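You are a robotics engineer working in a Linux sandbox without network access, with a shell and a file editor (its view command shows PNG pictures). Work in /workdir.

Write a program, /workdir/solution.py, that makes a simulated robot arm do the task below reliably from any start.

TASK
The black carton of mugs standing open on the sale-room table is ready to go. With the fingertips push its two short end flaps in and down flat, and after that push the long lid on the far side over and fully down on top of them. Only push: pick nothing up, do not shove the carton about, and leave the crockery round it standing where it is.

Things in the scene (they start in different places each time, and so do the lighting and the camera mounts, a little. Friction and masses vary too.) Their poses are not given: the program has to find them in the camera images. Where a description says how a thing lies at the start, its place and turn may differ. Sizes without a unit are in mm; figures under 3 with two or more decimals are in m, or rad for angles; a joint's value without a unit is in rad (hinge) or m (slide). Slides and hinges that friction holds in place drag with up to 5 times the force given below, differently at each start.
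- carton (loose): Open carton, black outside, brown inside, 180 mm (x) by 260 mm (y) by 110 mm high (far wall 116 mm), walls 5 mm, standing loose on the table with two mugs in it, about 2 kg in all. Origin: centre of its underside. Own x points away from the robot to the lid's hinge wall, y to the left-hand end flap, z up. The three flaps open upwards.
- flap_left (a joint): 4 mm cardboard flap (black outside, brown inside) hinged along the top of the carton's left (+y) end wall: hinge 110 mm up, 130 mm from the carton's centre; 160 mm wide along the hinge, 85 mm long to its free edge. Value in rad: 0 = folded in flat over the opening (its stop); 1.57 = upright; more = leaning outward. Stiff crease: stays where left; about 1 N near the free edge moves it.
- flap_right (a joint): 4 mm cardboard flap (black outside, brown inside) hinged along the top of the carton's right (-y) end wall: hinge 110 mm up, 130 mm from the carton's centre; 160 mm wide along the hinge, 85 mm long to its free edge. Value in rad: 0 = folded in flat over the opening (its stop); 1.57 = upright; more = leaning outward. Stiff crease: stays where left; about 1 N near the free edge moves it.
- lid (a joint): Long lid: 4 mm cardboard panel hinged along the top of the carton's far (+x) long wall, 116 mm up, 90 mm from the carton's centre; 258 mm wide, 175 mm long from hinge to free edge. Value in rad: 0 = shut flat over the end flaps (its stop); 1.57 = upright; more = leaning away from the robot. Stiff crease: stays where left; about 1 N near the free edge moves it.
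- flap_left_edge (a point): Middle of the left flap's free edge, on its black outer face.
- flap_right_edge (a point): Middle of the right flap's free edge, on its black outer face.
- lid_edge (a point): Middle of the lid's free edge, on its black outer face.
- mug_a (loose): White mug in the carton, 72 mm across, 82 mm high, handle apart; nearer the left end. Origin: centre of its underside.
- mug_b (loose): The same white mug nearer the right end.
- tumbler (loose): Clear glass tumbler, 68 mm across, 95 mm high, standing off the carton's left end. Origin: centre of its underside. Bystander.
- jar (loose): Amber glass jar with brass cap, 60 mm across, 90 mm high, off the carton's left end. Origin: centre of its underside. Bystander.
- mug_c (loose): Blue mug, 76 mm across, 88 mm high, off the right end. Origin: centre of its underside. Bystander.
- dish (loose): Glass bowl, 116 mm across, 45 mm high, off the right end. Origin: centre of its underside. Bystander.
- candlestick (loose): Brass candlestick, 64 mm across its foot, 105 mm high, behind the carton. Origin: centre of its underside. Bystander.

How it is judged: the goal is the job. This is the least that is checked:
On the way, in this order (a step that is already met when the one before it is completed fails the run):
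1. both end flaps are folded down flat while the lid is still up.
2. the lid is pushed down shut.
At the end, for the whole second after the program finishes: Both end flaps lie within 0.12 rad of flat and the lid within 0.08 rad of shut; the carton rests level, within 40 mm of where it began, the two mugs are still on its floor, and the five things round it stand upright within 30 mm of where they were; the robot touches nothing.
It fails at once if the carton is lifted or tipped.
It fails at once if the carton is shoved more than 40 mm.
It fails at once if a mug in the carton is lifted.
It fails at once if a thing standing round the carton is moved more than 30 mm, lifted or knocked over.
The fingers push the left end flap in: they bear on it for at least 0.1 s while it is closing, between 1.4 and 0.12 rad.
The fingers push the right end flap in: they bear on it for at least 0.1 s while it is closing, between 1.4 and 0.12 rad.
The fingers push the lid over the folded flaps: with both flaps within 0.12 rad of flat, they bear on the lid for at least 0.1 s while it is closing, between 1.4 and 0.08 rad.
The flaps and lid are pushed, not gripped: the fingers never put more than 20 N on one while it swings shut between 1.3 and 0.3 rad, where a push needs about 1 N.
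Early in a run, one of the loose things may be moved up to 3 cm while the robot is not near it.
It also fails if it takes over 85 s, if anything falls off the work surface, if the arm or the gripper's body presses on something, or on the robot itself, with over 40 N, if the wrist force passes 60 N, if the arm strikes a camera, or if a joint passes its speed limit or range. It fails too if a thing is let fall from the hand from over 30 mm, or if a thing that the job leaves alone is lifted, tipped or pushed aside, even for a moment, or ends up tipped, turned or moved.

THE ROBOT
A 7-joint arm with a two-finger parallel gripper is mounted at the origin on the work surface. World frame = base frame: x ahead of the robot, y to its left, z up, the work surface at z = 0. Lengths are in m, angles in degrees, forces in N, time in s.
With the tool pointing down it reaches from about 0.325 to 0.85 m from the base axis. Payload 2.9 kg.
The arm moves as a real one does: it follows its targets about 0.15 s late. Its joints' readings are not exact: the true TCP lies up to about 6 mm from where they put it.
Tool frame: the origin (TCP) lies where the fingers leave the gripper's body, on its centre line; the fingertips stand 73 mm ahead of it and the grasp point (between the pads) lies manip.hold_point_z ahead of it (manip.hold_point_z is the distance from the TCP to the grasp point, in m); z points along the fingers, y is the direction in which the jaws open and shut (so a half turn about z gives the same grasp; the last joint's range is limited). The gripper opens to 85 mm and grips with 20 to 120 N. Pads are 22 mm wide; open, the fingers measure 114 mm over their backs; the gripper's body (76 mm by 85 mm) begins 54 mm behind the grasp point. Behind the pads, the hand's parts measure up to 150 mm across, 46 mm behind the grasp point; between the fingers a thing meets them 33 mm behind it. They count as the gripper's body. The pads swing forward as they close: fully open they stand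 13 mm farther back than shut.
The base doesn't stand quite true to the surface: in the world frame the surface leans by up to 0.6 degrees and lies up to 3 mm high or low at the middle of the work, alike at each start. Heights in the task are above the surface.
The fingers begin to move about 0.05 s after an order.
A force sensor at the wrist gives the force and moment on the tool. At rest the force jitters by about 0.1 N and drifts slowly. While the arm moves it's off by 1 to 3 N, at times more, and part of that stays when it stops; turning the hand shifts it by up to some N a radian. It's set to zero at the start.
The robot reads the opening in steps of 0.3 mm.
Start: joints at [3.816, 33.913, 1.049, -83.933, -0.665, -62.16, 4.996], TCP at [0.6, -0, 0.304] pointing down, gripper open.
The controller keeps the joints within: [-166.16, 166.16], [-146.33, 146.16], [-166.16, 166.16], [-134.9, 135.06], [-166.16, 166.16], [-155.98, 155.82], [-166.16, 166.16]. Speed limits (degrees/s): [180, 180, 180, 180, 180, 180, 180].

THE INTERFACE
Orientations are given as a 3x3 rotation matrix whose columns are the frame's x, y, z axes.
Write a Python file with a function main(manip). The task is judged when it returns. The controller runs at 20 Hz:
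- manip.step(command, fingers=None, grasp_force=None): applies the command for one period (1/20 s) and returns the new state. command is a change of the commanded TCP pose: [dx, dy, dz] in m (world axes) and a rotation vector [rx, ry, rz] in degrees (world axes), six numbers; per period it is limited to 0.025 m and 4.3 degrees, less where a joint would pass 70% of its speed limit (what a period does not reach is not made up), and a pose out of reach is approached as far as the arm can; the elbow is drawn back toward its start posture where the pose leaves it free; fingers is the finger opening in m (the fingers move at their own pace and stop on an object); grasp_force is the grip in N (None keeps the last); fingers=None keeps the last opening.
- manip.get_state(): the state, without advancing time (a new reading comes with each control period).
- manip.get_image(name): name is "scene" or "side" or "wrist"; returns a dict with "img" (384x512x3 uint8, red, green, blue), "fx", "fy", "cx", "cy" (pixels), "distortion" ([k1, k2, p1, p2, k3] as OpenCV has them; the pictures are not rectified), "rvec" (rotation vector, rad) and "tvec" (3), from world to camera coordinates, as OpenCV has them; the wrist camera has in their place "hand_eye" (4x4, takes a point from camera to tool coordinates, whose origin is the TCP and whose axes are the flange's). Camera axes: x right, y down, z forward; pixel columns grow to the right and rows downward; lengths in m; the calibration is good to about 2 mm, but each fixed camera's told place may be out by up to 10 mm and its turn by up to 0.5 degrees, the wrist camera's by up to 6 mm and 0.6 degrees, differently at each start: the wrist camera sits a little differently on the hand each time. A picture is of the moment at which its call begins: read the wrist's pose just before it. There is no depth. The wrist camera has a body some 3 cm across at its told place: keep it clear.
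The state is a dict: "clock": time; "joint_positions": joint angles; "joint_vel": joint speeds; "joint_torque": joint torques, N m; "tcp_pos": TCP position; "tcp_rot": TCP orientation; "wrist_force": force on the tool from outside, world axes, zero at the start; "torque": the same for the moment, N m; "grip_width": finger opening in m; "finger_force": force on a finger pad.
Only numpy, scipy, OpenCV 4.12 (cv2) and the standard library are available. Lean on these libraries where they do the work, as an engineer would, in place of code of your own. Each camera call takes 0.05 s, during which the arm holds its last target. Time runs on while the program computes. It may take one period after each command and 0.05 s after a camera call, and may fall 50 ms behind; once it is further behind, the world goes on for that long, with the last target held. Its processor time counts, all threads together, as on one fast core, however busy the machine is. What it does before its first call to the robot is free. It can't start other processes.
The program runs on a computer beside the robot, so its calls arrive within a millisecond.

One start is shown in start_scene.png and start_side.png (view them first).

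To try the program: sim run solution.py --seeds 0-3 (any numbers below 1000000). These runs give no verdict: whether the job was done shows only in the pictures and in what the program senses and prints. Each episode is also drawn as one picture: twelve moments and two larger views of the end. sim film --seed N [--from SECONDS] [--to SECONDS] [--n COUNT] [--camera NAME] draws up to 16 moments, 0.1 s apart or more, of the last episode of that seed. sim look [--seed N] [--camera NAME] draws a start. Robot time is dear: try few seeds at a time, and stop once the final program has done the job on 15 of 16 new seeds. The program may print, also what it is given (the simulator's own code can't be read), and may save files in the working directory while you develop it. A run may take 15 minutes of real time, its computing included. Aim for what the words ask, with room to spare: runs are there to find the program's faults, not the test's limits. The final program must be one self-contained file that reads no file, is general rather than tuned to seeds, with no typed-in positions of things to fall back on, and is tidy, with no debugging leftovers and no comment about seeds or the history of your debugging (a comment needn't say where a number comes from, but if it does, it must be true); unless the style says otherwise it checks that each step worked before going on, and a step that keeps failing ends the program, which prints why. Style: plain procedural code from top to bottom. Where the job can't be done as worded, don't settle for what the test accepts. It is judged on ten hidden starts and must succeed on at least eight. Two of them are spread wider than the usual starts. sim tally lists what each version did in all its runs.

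View /workdir/start_scene.png

View /workdir/start_side.png

```bash
cd /workdir; ls -la; sim --help; nproc; python3 -c "import sys;print(sys.version)"; pip list 2>/dev/null
```

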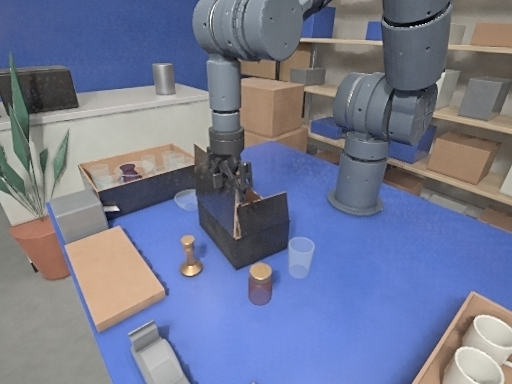

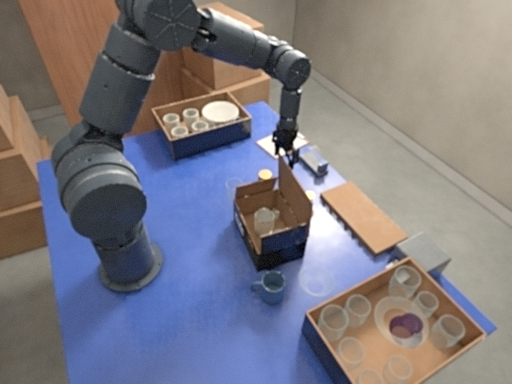

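```text
total 552
drwxr-xr-x  3 agent agent   4096 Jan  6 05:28 .
drwxr-xr-x 23 root  root    4096 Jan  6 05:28 ..
drwxr-xr-x  2 agent agent   4096 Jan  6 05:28 pics
-rw-r--r--  1 agent agent 272441 Jan  1  1970 start_scene.png
-rw-r--r--  1 agent agent 276613 Jan  1  1970 start_side.png
usage: sim [-h] {run,look,film,tally} ...

positional arguments:
  {run,look,film,tally}

options:
  -h, --help            show this help message and exit
4
3.13.15 (main, Aug  5 2026, 12:25:43) [GCC 15.3.0]
```

```bash
cd /workdir; for c in run look film tally; do sim $c --help; done; ls pics; python3 -c "import numpy,scipy,cv2;print(numpy.__version__,scipy.__version__,cv2.__version__)"; for s in 0 1 2 3; do for c in scene side wrist; do sim look --seed $s --camera $c; done; done; ls pics
```

```text
usage: sim run [-h] [--seeds SEEDS] [--film] program

positional arguments:
  program

options:
  -h, --help     show this help message and exit
  --seeds SEEDS
  --film
usage: sim look [-h] [--seed SEED] [--camera CAMERA]

options:
  -h, --help       show this help message and exit
  --seed SEED
  --camera CAMERA
usage: sim film [-h] [--seed SEED] [--from START] [--to STOP] [--n N]
                [--camera CAMERA]

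options:
  -h, --help       show this help message and exit
  --seed SEED
  --from START
  --to STOP
  --n N
  --camera CAMERA
usage: sim tally [-h] [program]

positional arguments:
  program

options:
  -h, --help  show this help message and exit
2.3.5 1.16.1 4.12.0
picture: /workdir/pics/look_1.png
picture: /workdir/pics/look_2.png
picture: /workdir/pics/look_3.png
picture: /workdir/pics/look_4.png
picture: /workdir/pics/look_5.png
picture: /workdir/pics/look_6.png
picture: /workdir/pics/look_7.png
picture: /workdir/pics/look_8.png
picture: /workdir/pics/look_9.png
picture: /workdir/pics/look_10.png
picture: /workdir/pics/look_11.png
picture: /workdir/pics/look_12.png
look_1.png
look_10.png
look_11.png
look_12.png
look_2.png
look_3.png
look_4.png
look_5.png
look_6.png
look_7.png
look_8.png
look_9.png
```

```bash
cd /workdir; python3 -c "
import cv2,numpy as np
im=[cv2.imread(f'pics/look_{i}.png') for i in range(1,13)]
print(im[0].shape)
cv2.imwrite('m.png',np.vstack([np.hstack(im[3*i:3*i+3]) for i in range(4)]))"
```

View /workdir/m.png

```text
(384, 512, 3)
```

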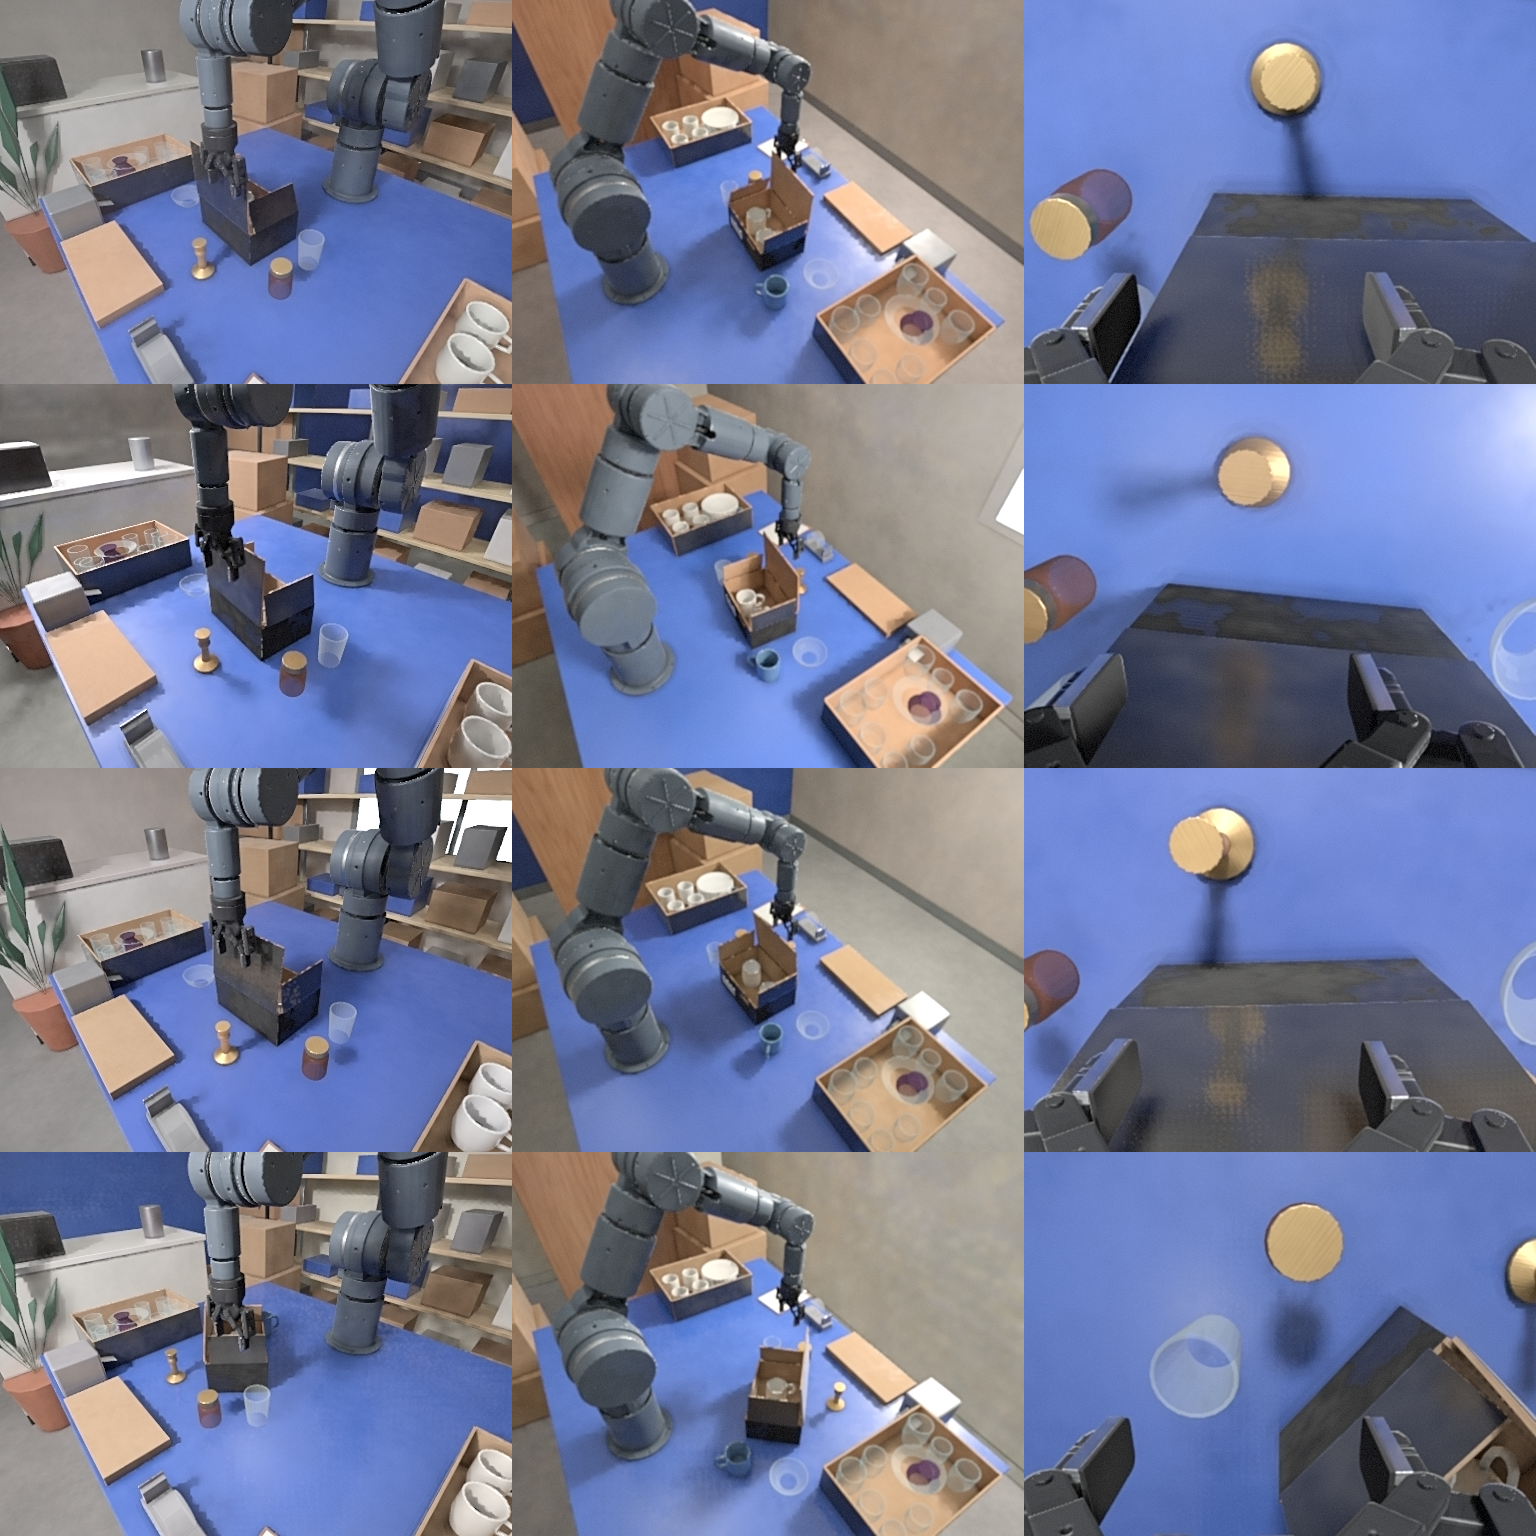

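```bash
cd /workdir; for s in $(seq 4 23); do sim look --seed $s --camera side >/dev/null; done;  python3 -c "
import cv2,numpy as np
im=[cv2.imread(f'pics/look_{i}.png')[60:360,100:420] for i in range(13,33)]
cv2.imwrite('m.png',np.vstack([np.hstack(im[5*i:5*i+5]) for i in range(4)]))"
```

View /workdir/m.png

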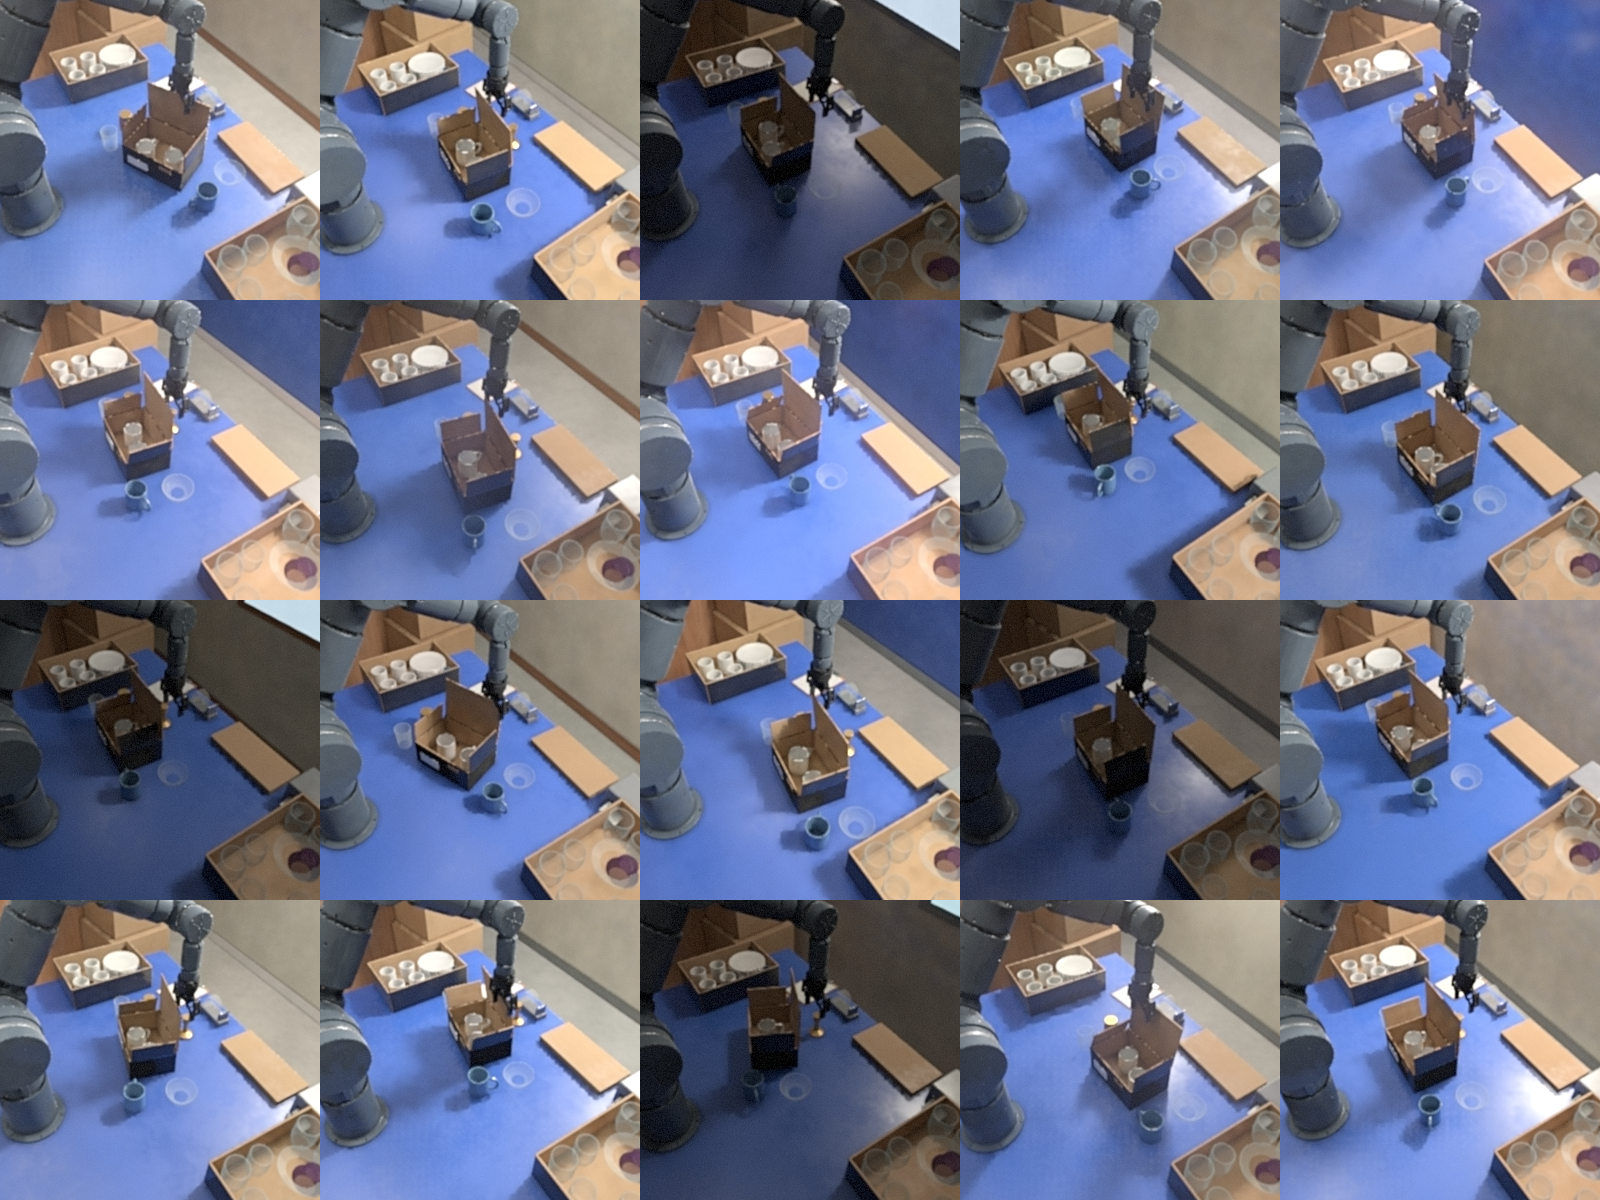

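```bash
mkdir -p /workdir/data; cd /workdir; cat > cap.py <<'E'
import numpy as np, pickle, time, os
from scipy.spatial.transform import Rotation as Rot
def main(manip):
    s=manip.get_state(); p=np.array(s['tcp_pos']); R=np.array(s['tcp_rot']); R0=R.copy()
    print(s, manip.hold_point_z)
    out=[]
    def snap(n):
        s=manip.get_state(); d=manip.get_image(n); d=dict(d); d['name']=n; d['state']=s; out.append(d)
    def go(p1,R1,f=None):
        nonlocal p,R
        rv=Rot.from_matrix(R1@R.T).as_rotvec(degrees=True); dp=np.array(p1)-p
        n=int(max(np.linalg.norm(dp)/0.008,np.linalg.norm(rv)/2.2,6))
        u=np.diff(0.5-0.5*np.cos(np.linspace(0,np.pi,n+1)))
        for k in u: manip.step(np.r_[dp*k,rv*k],fingers=f)
        for _ in range(8): s=manip.step(np.zeros(6))
        p=np.array(p1,float);R=R1
        print(np.round(s['tcp_pos']-p,4),np.round(s['joint_positions'],1),np.round(s['wrist_force'],1),s['clock'])
    for n in('scene','side','wrist'): snap(n)
    for d in out: print({k:v for k,v in d.items() if k not in('img','state')})
    go(p+[0,0,0.14],R0)
    E=lambda a,v:Rot.from_euler(a,v,degrees=True).as_matrix()
    go([0.40,0,0.52],R0); snap('wrist');snap('scene');snap('side')
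    go([0.38,0.16,0.48],E('x',-22)@R0); snap('wrist')
    go([0.38,-0.16,0.48],E('x',22)@R0); snap('wrist')
    go([0.30,0,0.48],E('y',-15)@R0); snap('wrist');snap('scene');snap('side')
    pickle.dump(out,open(f'/workdir/data/cap_{time.time_ns()}.pkl','wb'))
E
sim run cap.py --seeds 3; ls data
```

```text
seed 3: ran (10.1 s)
  peaks (forces smoothed over 0.04 s; joint_speed as a share of its limit): {'wrist_N': 1.71, 'joint_speed': 0.4}
  printed:
    {'clock': 0.0, 'joint_positions': array([  3.81135966,  33.92018558,   1.14234676, -84.29603781,
            -0.60168766, -62.15761845,   4.99662341]), 'joint_vel': array([-0.26347902, -0.02990817, -0.22142414,  0.00139795, -0.05516572,
           -0.05276854, -0.00283771]), 'joint_torque': array([ 5.67585309e-01, -1.27233407e+02, -7.03374325e+00,  2.24410570e+01,
           -1.75667867e+00, -1.32875443e-01,  1.01432301e-02]), 'tcp_pos': array([0.59719822, 0.00088466, 0.30149617]), 'tcp_rot': array([[ 9.99978283e-01,  8.11892380e-04, -6.54016641e-03],
           [ 8.20420584e-04, -9.99998817e-01,  1.30139626e-03],
           [-6.53910207e-03, -1.30673369e-03, -9.99977766e-01]]), 'wrist_force': array([0., 0., 0.]), 'torque': array([-0.00209529, -0.00291284, -0.00445423]), 'finger_force': 0.0, 'grip_width': 0.085374} 0.0539
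    {'fx': 284.6685348397035, 'fy': 284.6685348397035, 'cx': 256.8955678016877, 'cy': 194.1374775000221, 'distortion': array([-0.03376441,  0.        ,  0.        ,  0.        ,  0.        ]), 'rvec': array([ 0.91516776,  2.30804648, -1.29083414]), 'tvec': array([ 0.38156129, -0.02801198,  1.13215427]), 'name': 'scene'}
    {'fx': 348.38210221589054, 'fy': 348.38210221589054, 'cx': 252.47705245514834, 'cy': 192.37741856187642, 'distortion': array([-0.00647487,  0.        ,  0.        ,  0.        ,  0.        ]), 'rvec': array([ 2.28395446, -0.65215541,  0.29610243]), 'tvec': array([-0.42871195,  0.28964786,  1.17628541]), 'name': 'side'}
    {'fx': 387.5842076656571, 'fy': 387.5842076656571, 'cx': 256.142951571413, 'cy': 196.77362423392185, 'distortion': array([-0.12378237,  0.        ,  0.        ,  0.        ,  0.        ]), 'hand_eye': array([[-6.78044125e-05, -9.57015844e-01, -2.90035635e-01,
             7.38846553e-02],
           [ 9.99999644e-01, -3.08952222e-04,  7.85654436e-04,
             1.37555574e-02],
           [-8.41490897e-04, -2.90035479e-01,  9.57015524e-01,
            -6.90767404e-02],
           [ 0.00000000e+00,  0.00000000e+00,  0.00000000e+00,
             1.00000000e+00]]), 'name': 'wrist'}
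    [ 0.0022 -0.0006  0.0027] [  2.4  27.6   3.6 -71.5  -1.6 -80.9   5.7] [ 0.1 -0.1 -0.5] 1.4
    [ 0.0025 -0.0012  0.0035] [ 10.8   4.5  -4.6 -91.    0.3 -84.3   6.1] [-0.1 -0.2 -0.4] 3.1
    [ 0.002  -0.001   0.0024] [ 37.1  11.    3.8 -95.9 -17.1 -88.   43.8] [-0.1  0.  -0.3] 4.65
    [ 0.0052 -0.0006  0.0013] [-19.9  16.6 -13.  -83.6  22.2 -92.5 -34.4] [ 0.  -0.1 -0. ] 7.1
    [ 0.0014 -0.0006  0.0047] [   8.9  -18.5    1.9 -118.6   -2.4  -64.8   11.5] [-0.1  0.2 -0.1] 8.65
seed 3 drawn, picture: /workdir/pics/film_1_3.png
1 run
cap_1799213476806078449.pkl
```

```bash
cd /workdir; cat > show.py <<'E'
import pickle,sys,cv2,numpy as np,glob
f=sorted(glob.glob('data/cap*.pkl'))[int(sys.argv[1])]
o=pickle.load(open(f,'rb'))
im=[d['img'][:,:,::-1] for d in o[2:11]]
cv2.imwrite('m.png',np.vstack([np.hstack(im[3*i:3*i+3]) for i in range(3)]))
E
python3 show.py 0
```

View /workdir/m.png

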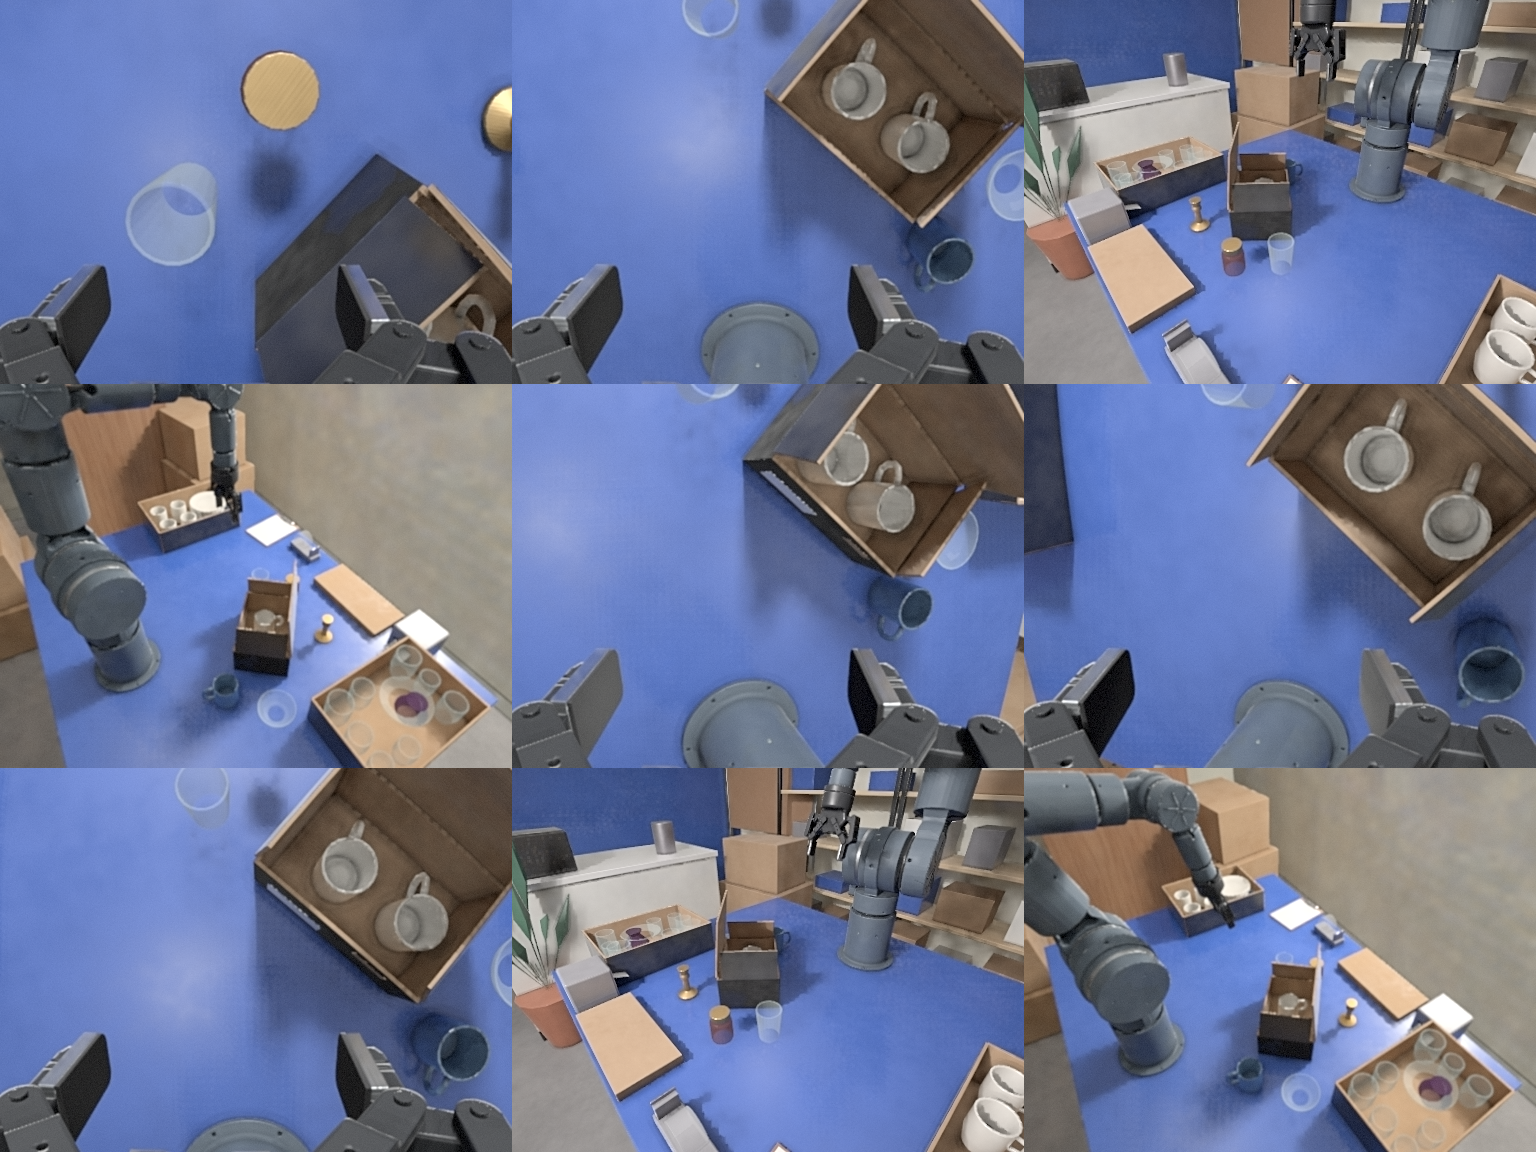

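```bash
cd /workdir; cat > solution.py <<'E'
"""Close the carton: push both end flaps flat, then push the lid down on them.

The carton's pose and its three hinge angles are found by drawing a brown and
black model of it into the camera pictures and maximising the agreement. Each
panel is pushed round its hinge with the shut fingertips until the wrist force
shows its stop, and is then checked with the wrist camera.

A carton estimate is the vector [x, y, yaw, left flap, right flap, lid].
"""
import itertools

import cv2
import numpy as np
from scipy.optimize import minimize
from scipy.spatial.transform import Rotation

PERIOD = 0.05
UP = np.array([0.0, 0.0, 1.0])
TOOL_DOWN = np.diag([1.0, -1.0, -1.0])

# The carton, in its own frame. "inward" leads from the hinge across the opening.
# "radii" are the fingertips' distances from the hinge at the start and end of a push:
# sliding towards the hinge makes their friction hold the carton down.
HALF_X, HALF_Y, HEIGHT, THICKNESS = 0.090, 0.130, 0.110, 0.004
LEFT = dict(name="left flap", index=3, hinge=np.array([0.0, HALF_Y, HEIGHT]),
            inward=np.array([0.0, -1.0, 0.0]), width=0.160, length=0.085, radii=(0.068, 0.060))
RIGHT = dict(name="right flap", index=4, hinge=np.array([0.0, -HALF_Y, HEIGHT]),
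             inward=np.array([0.0, 1.0, 0.0]), width=0.160, length=0.085, radii=(0.068, 0.060))
LID = dict(name="lid", index=5, hinge=np.array([HALF_X, 0.0, 0.116]),
           inward=np.array([-1.0, 0.0, 0.0]), width=0.258, length=0.175, radii=(0.157, 0.132))
PANELS = (LEFT, RIGHT, LID)

# Drawing: a box's corners, and its faces in the order -a, +a, -b, +b, -c, +c.
CORNERS = np.array(list(itertools.product((-1.0, 1.0), repeat=3)))
FACES = np.array([[0, 1, 3, 2], [4, 5, 7, 6], [0, 1, 5, 4], [2, 3, 7, 6], [0, 2, 6, 4], [1, 3, 7, 5]])
BROWN, BLACK = (1.0, 0.0), (0.0, 1.0)
BODY_COLOURS = (BLACK,) * 5 + (BROWN,)
PANEL_COLOURS = (BROWN,) * 5 + (BLACK,)

# Looking.
LOOK_CAMERA_AT = np.array([-0.06, 0.0, 0.68])   # in the carton's frame
LOOK_TILT = np.radians(20)
FINGER_ROW = 260        # the open fingers show below this row of the wrist picture
MIN_AGREEMENT = 0.5     # a perfect match scores 1, a chance one 0 or less
LOOKS_SHUT = 0.3        # rad; finer than this is left to touch

# Pushing.
OPEN, SHUT = 0.085, 0.0
TIP_LENGTH, TIP_HALF_WIDTH = 0.073, 0.011
TRAVEL_HEIGHT = 0.34    # fingertips clear of the upright lid
LID_CLEARANCE = 0.115   # from the hand's axis to the lid while a flap is pushed
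STAND_OFF = 0.030       # behind the panel on the way down
PRESS_FROM = 0.016      # the last part of a push goes straight down from this height
HEIGHT_TOLERANCE = 0.014
BUMP_FORCE, SWING_FORCE, STOP_FORCE = 7.0, 16.0, 5.0
ATTEMPTS = 3
LAST_PUSH_START = 68.0  # s


class Failure(Exception):
    """A step that cannot be completed."""


# ---------------------------------------------------------------- seeing

def yaw_matrix(yaw):
    c, s = np.cos(yaw), np.sin(yaw)
    return np.array([[c, -s, 0.0], [s, c, 0.0], [0.0, 0.0, 1.0]])


def to_world(carton, points):
    return np.asarray(points) @ yaw_matrix(carton[2]).T + [carton[0], carton[1], 0.0]


def panel_axes(panel, angle):
    """Unit vectors from the hinge to the free edge, and out of the black face."""
    c, s = np.cos(angle), np.sin(angle)
    return c * panel["inward"] + s * UP, c * UP - s * panel["inward"]


def colour_evidence(img):
    """Per pixel, how brown and how black it is, each from -1 to 1."""
    red, _, blue = cv2.split(cv2.GaussianBlur(img.astype(np.float32), (0, 0), 0.7) + 4.0)
    warmth = np.log(red / blue)
    table_blue = np.percentile(blue, 75) if np.mean(warmth < -0.3) < 0.05 else np.median(blue[warmth < -0.3])
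    brown = np.clip((warmth - 0.12) / 0.1, -1, 1)
    dark = np.clip(np.log(0.5 * table_blue / blue) / 0.25, -1, 1)
    return np.dstack([brown, np.minimum(dark, -brown)]).astype(np.float32)


def take_view(manip, name, scale):
    """A rectified, scaled picture of colour evidence, with its camera's pose."""
    state = manip.get_state()
    shot = manip.get_image(name)
    evidence = colour_evidence(shot["img"])
    if name == "wrist":
        evidence[FINGER_ROW:] = 0.0
        hand_eye = np.asarray(shot["hand_eye"])
        rot = state["tcp_rot"] @ hand_eye[:3, :3]
        eye = state["tcp_pos"] + state["tcp_rot"] @ hand_eye[:3, 3]
    else:
        rot = Rotation.from_rotvec(np.ravel(shot["rvec"])).as_matrix().T
        eye = -rot @ np.ravel(shot["tvec"])
    matrix = np.array([[shot["fx"], 0, shot["cx"]], [0, shot["fy"], shot["cy"]], [0, 0, 1.0]])
    evidence = cv2.undistort(evidence, matrix, np.asarray(shot["distortion"], float))
    evidence = cv2.resize(evidence, None, fx=scale, fy=scale, interpolation=cv2.INTER_AREA)
    shrink = np.array([[scale, 0, (scale - 1) / 2], [0, scale, (scale - 1) / 2], [0, 0, 1]])
    return dict(evidence=evidence, eye=eye, projection=shrink @ matrix @ rot.T)


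def draw_carton(view, carton):
    """The model as this view would see it: one channel for brown, one for black."""
    turn = yaw_matrix(carton[2])
    eye = (view["eye"] - [carton[0], carton[1], 0.0]) @ turn
    projection = view["projection"] @ turn

    order = [RIGHT, LEFT] if eye[1] > 0 else [LEFT, RIGHT]
    behind_lid = (eye - LID["hinge"]) @ panel_axes(LID, carton[LID["index"]])[1] > 0
    order = order + [LID] if behind_lid else [LID] + order
    boxes = [(UP * HEIGHT / 2, np.diag([HALF_X, HALF_Y, HEIGHT / 2]), BODY_COLOURS),
             (LID["hinge"] - THICKNESS * UP, np.diag([THICKNESS / 2, HALF_Y, THICKNESS]), (BROWN, BLACK) + (BROWN,) * 4)]
    for panel in order:
        along, outward = panel_axes(panel, carton[panel["index"]])
        half_axes = np.array([along * panel["length"], panel["inward"][[1, 0, 2]] * panel["width"],
                              outward * THICKNESS]) / 2
        boxes.append((panel["hinge"] + half_axes[0], half_axes, PANEL_COLOURS))

    canvas = np.zeros_like(view["evidence"])
    for centre, half_axes, colours in boxes:
        rays = (centre - eye + CORNERS @ half_axes) @ projection.T
        pixels = np.rint(16 * rays[:, :2] / rays[:, 2:]).astype(np.int32)
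        for axis, side in enumerate(half_axes @ (eye - centre) / (half_axes ** 2).sum(axis=1)):
            if abs(side) > 1:
                face = 2 * axis + int(side > 0)
                cv2.fillConvexPoly(canvas, pixels[FACES[face]], colours[face], cv2.LINE_8, 4)
    return canvas


def mismatch(carton, views):
    return -sum(float(np.vdot(draw_carton(view, carton), view["evidence"])) for view in views)


def agreement(carton, views):
    area = sum(np.vdot(draw_carton(view, carton), view["evidence"] != 0) for view in views)
    return -mismatch(carton, views) / max(float(area), 1.0)


def refine(carton, views, panels):
    """Fit the pose and the given panels' angles, each angle searched over its whole range."""
    carton = np.array(carton, float)
    free = [0, 1, 2] + [panel["index"] for panel in panels]
    steps = np.array([0.015, 0.015, 0.1] + [0.15] * len(panels))

    def cost(values, indices):
        trial = carton.copy()
        trial[indices] = values
        return mismatch(trial, views)

    for size in (1.0, 0.4):
        simplex = carton[free] + size * np.vstack([np.zeros(len(free)), np.diag(steps)])
        carton[free] = minimize(cost, carton[free], args=(free,), method="Nelder-Mead",
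                                options=dict(initial_simplex=simplex, xatol=1e-3, fatol=np.inf, maxfev=250)).x
        for index in free[3:]:
            angles = np.append(np.arange(0.0, 2.6, 0.05), np.clip(carton[index], 0.0, 2.6))
            carton[index] = min(angles, key=lambda angle: cost(angle, index))
    return carton


def find_carton(manip):
    """Search the area in front of the robot with the two fixed cameras."""
    views = [take_view(manip, name, 0.5) for name in ("scene", "side")]
    upright = [np.pi / 2] * 3
    grid = itertools.product(np.arange(0.28, 0.73, 0.04), np.arange(-0.36, 0.37, 0.04), np.radians(np.arange(-60, 61, 20)))
    starts = sorted((np.r_[pose, upright] for pose in grid), key=lambda carton: mismatch(carton, views))
    return min((refine(start, views, PANELS) for start in starts[:2]), key=lambda carton: mismatch(carton, views))


def look(manip, carton, panels):
    """Measure the carton afresh from above with the wrist camera."""
    camera_offset = np.asarray(manip.get_image("wrist")["hand_eye"])[:3, 3]
    for _ in range(ATTEMPTS):
        rot = yaw_matrix(carton[2]) @ Rotation.from_euler("y", -LOOK_TILT).as_matrix() @ TOOL_DOWN
        move(manip, to_world(carton, LOOK_CAMERA_AT) - rot @ camera_offset, rot, OPEN)
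        views = [take_view(manip, "wrist", 1.0)]
        previous, carton = carton, refine(carton, views, panels)
        score = agreement(carton, views)
        print(f"{manip.get_state()['clock']:.1f} s: carton {np.round(carton, 3)}, agreement {score:.2f}")
        if score > MIN_AGREEMENT and np.linalg.norm(carton[:2] - previous[:2]) < 0.025:
            return carton
    raise Failure("the wrist camera's picture does not match the carton")


# ---------------------------------------------------------------- moving

def hold(manip, periods):
    for _ in range(periods):
        manip.step(np.zeros(6))


def eased(count):
    """Fractions of the way, from 0 to 1, that start and stop gently."""
    return 0.5 - 0.5 * np.cos(np.linspace(0.0, np.pi, count + 1))


def move(manip, pos, rot, fingers=None):
    """Take the TCP through free space in a straight line, and let it settle."""
    for _ in range(ATTEMPTS):
        state = manip.get_state()
        shift = pos - state["tcp_pos"]
        turn = Rotation.from_matrix(rot @ state["tcp_rot"].T).as_rotvec(degrees=True)
        if np.linalg.norm(shift) < 0.006 and np.linalg.norm(turn) < 2.0:
            return
        count = int(max(np.linalg.norm(shift) / 0.011, np.linalg.norm(turn) / 2.6, 8)) + 1
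        for share in np.diff(eased(count)):
            manip.step(share * np.r_[shift, turn], fingers=fingers)
        hold(manip, 7)
    raise Failure(f"the arm does not reach {np.round(pos, 3)}")


def rise(manip):
    state = manip.get_state()
    pos = np.array(state["tcp_pos"])
    pos[2] = max(pos[2], TRAVEL_HEIGHT + TIP_LENGTH)
    move(manip, pos, state["tcp_rot"])


def wrist_force(manip):
    return np.array(manip.get_state()["wrist_force"])


def follow(manip, path, rest_force, limit):
    """Step along a path that starts where the hand is. False if the force limit stops it."""
    for shift in np.diff(path, axis=0):
        manip.step(np.r_[shift, 0.0, 0.0, 0.0])
        if np.linalg.norm(wrist_force(manip) - rest_force) > limit:
            return False
    return True


def press_to_stop(manip, lowest, rest_force):
    """Creep down until the force rises clearly above the crease's drag. False if it never does."""
    drag = max((wrist_force(manip) - rest_force)[2], 0.0)
    for _ in range(100):
        state = manip.step([0.0, 0.0, -0.0006, 0.0, 0.0, 0.0])
        if (wrist_force(manip) - rest_force)[2] > drag + STOP_FORCE:
            return True
        if state["tcp_pos"][2] < lowest:
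            break
    return False


def push_path(carton, panel):
    """TCP positions that carry the fingertips' leading edge round the hinge, from behind the panel."""
    first, last = panel["radii"]
    hinge = panel["hinge"].copy()
    if panel is not LID:
        lid_x = HALF_X - LID["length"] * max(np.cos(carton[LID["index"]]), 0.0)
        hinge[0] = max(lid_x - LID_CLEARANCE, 0.02 - panel["width"] / 2)
    # A panel that leans outward meets the upright fingers with its free edge first.
    angle = carton[panel["index"]]
    edge_angle = np.arccos(np.clip(np.cos(angle) * panel["length"] / first, -0.8, 1.0))
    start = max(angle, edge_angle) + STAND_OFF / first
    end = np.arcsin(PRESS_FROM / last)

    shares = eased(int((start - end) * first / 0.0028) + 8)
    points = []
    for share in shares:
        along, outward = panel_axes(panel, start + share * (end - start))
        leading_edge = hinge + (first + share * (last - first)) * along + THICKNESS / 2 * outward
        points.append(leading_edge - TIP_HALF_WIDTH * panel["inward"] + TIP_LENGTH * UP)
    return to_world(carton, points)


def push(manip, carton, panel):
    """Push one panel down and withdraw upward. True if its stop was felt at the height of flat."""
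    path = push_path(carton, panel)
    yaw = carton[2]
    if panel is not LID:
        # Push with the hand's narrow side, turning the way that spares the last joint.
        yaw -= np.copysign(np.pi / 2, yaw - np.arctan2(carton[1], carton[0]))
    move(manip, np.r_[path[0, :2], TRAVEL_HEIGHT + TIP_LENGTH], yaw_matrix(yaw) @ TOOL_DOWN, SHUT)

    above = np.array(manip.get_state()["tcp_pos"])
    descent = above + np.outer(eased(int(np.linalg.norm(path[0] - above) / 0.006) + 6), path[0] - above)
    flat = panel["hinge"][2] + THICKNESS / 2 + TIP_LENGTH
    outcome = "met something on the way down"
    if follow(manip, descent, wrist_force(manip), BUMP_FORCE):
        hold(manip, 4)
        rest_force = wrist_force(manip)
        outcome = "jammed while swinging"
        if follow(manip, path, rest_force, SWING_FORCE):
            outcome = "stop felt" if press_to_stop(manip, flat - HEIGHT_TOLERANCE, rest_force) else "no stop felt"
    state = manip.get_state()
    gap = state["tcp_pos"][2] - flat
    print(f"{state['clock']:.1f} s: {panel['name']}: {outcome}, fingertips {1000 * gap:+.0f} mm from flat")
    rise(manip)
    return outcome == "stop felt" and gap < HEIGHT_TOLERANCE


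# ---------------------------------------------------------------- the job

def close_panel(manip, carton, panel):
    """Push a panel until it is both felt and seen to be shut. Returns the new carton estimate."""
    for _ in range(ATTEMPTS):
        if manip.get_state()["clock"] > LAST_PUSH_START:
            raise Failure(f"no time is left to push the {panel['name']}")
        felt_shut = push(manip, carton, panel)
        if felt_shut:
            carton[panel["index"]] = 0.0
        carton = look(manip, carton, [LID] if panel is LID else PANELS)
        if felt_shut and carton[panel["index"]] < LOOKS_SHUT:
            return carton
    raise Failure(f"the {panel['name']} is not shut after {ATTEMPTS} pushes")


def main(manip):
    try:
        rise(manip)
        carton = look(manip, find_carton(manip), PANELS)
        for panel in PANELS:
            carton = close_panel(manip, carton, panel)
        print("The carton is closed.")
    except Failure as failure:
        print(f"Stopped: {failure}.")
E
cat > off.py <<'E'
import pickle,glob,time,numpy as np,cv2,solution as S
np.set_printoptions(precision=3,suppress=True)
class M:
    def __init__(s,ds): s.ds=list(ds)
    def get_state(s): return s.ds[0]['state']
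    def get_image(s,n):
        d=s.ds.pop(0); assert d['name']==n; return d
def overlay(d,c):
    v=S.take_view(M([d]),d['name'],1.0); cv=S.draw_carton(v,c)
    K=np.array([[d['fx'],0,d['cx']],[0,d['fy'],d['cy']],[0,0,1]])
    im=cv2.undistort(d['img'][:,:,::-1].copy(),K,d['distortion'])
    for k,col in((1,(0,255,0)),(0,(0,0,255))):
        cv2.drawContours(im,cv2.findContours((cv[:,:,k]>0).astype(np.uint8),cv2.RETR_LIST,cv2.CHAIN_APPROX_NONE)[0],-1,col,1)
    e=v['evidence']; ev=np.dstack([0*e[...,0],np.clip(e[...,1],0,1),np.clip(e[...,0],0,1)])
    return im,(ev*255).astype(np.uint8)
if __name__=='__main__':
    o=pickle.load(open(sorted(glob.glob('data/cap*'))[0],'rb'))
    t=time.process_time(); c=S.find_carton(M(o[4:6])); print(c,time.process_time()-t)
    ims=[np.vstack(overlay(d,c)) for d in o[4:6]]
    for i in(3,6,7,8):
        v=[S.take_view(M([o[i]]),'wrist',1.0)]
        t=time.process_time(); c2=S.refine(c,v,S.PANELS); print(c2,S.agreement(c2,v),time.process_time()-t)
    ims.append(np.vstack(overlay(o[8],c2)))
    cv2.imwrite('m.png',np.hstack(ims))
E
python3 off.py
```

View /workdir/m.png

```text
[ 0.441 -0.175 -0.68   1.6    1.665  1.5  ] 0.7678202880000001
[ 0.44  -0.179 -0.697  1.6    1.043  1.465] 0.7429989248944878 0.11420159400000007
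[ 0.444 -0.166 -0.704  1.418  1.146  1.548] 0.6411566619978927 0.147943677
[ 0.461 -0.156 -0.7    1.202  1.387  1.46 ] 0.710202836641009 0.1316814100000001
[ 0.446 -0.168 -0.709  1.41   1.182  1.35 ] 0.761470392059329 0.15125857799999975
```

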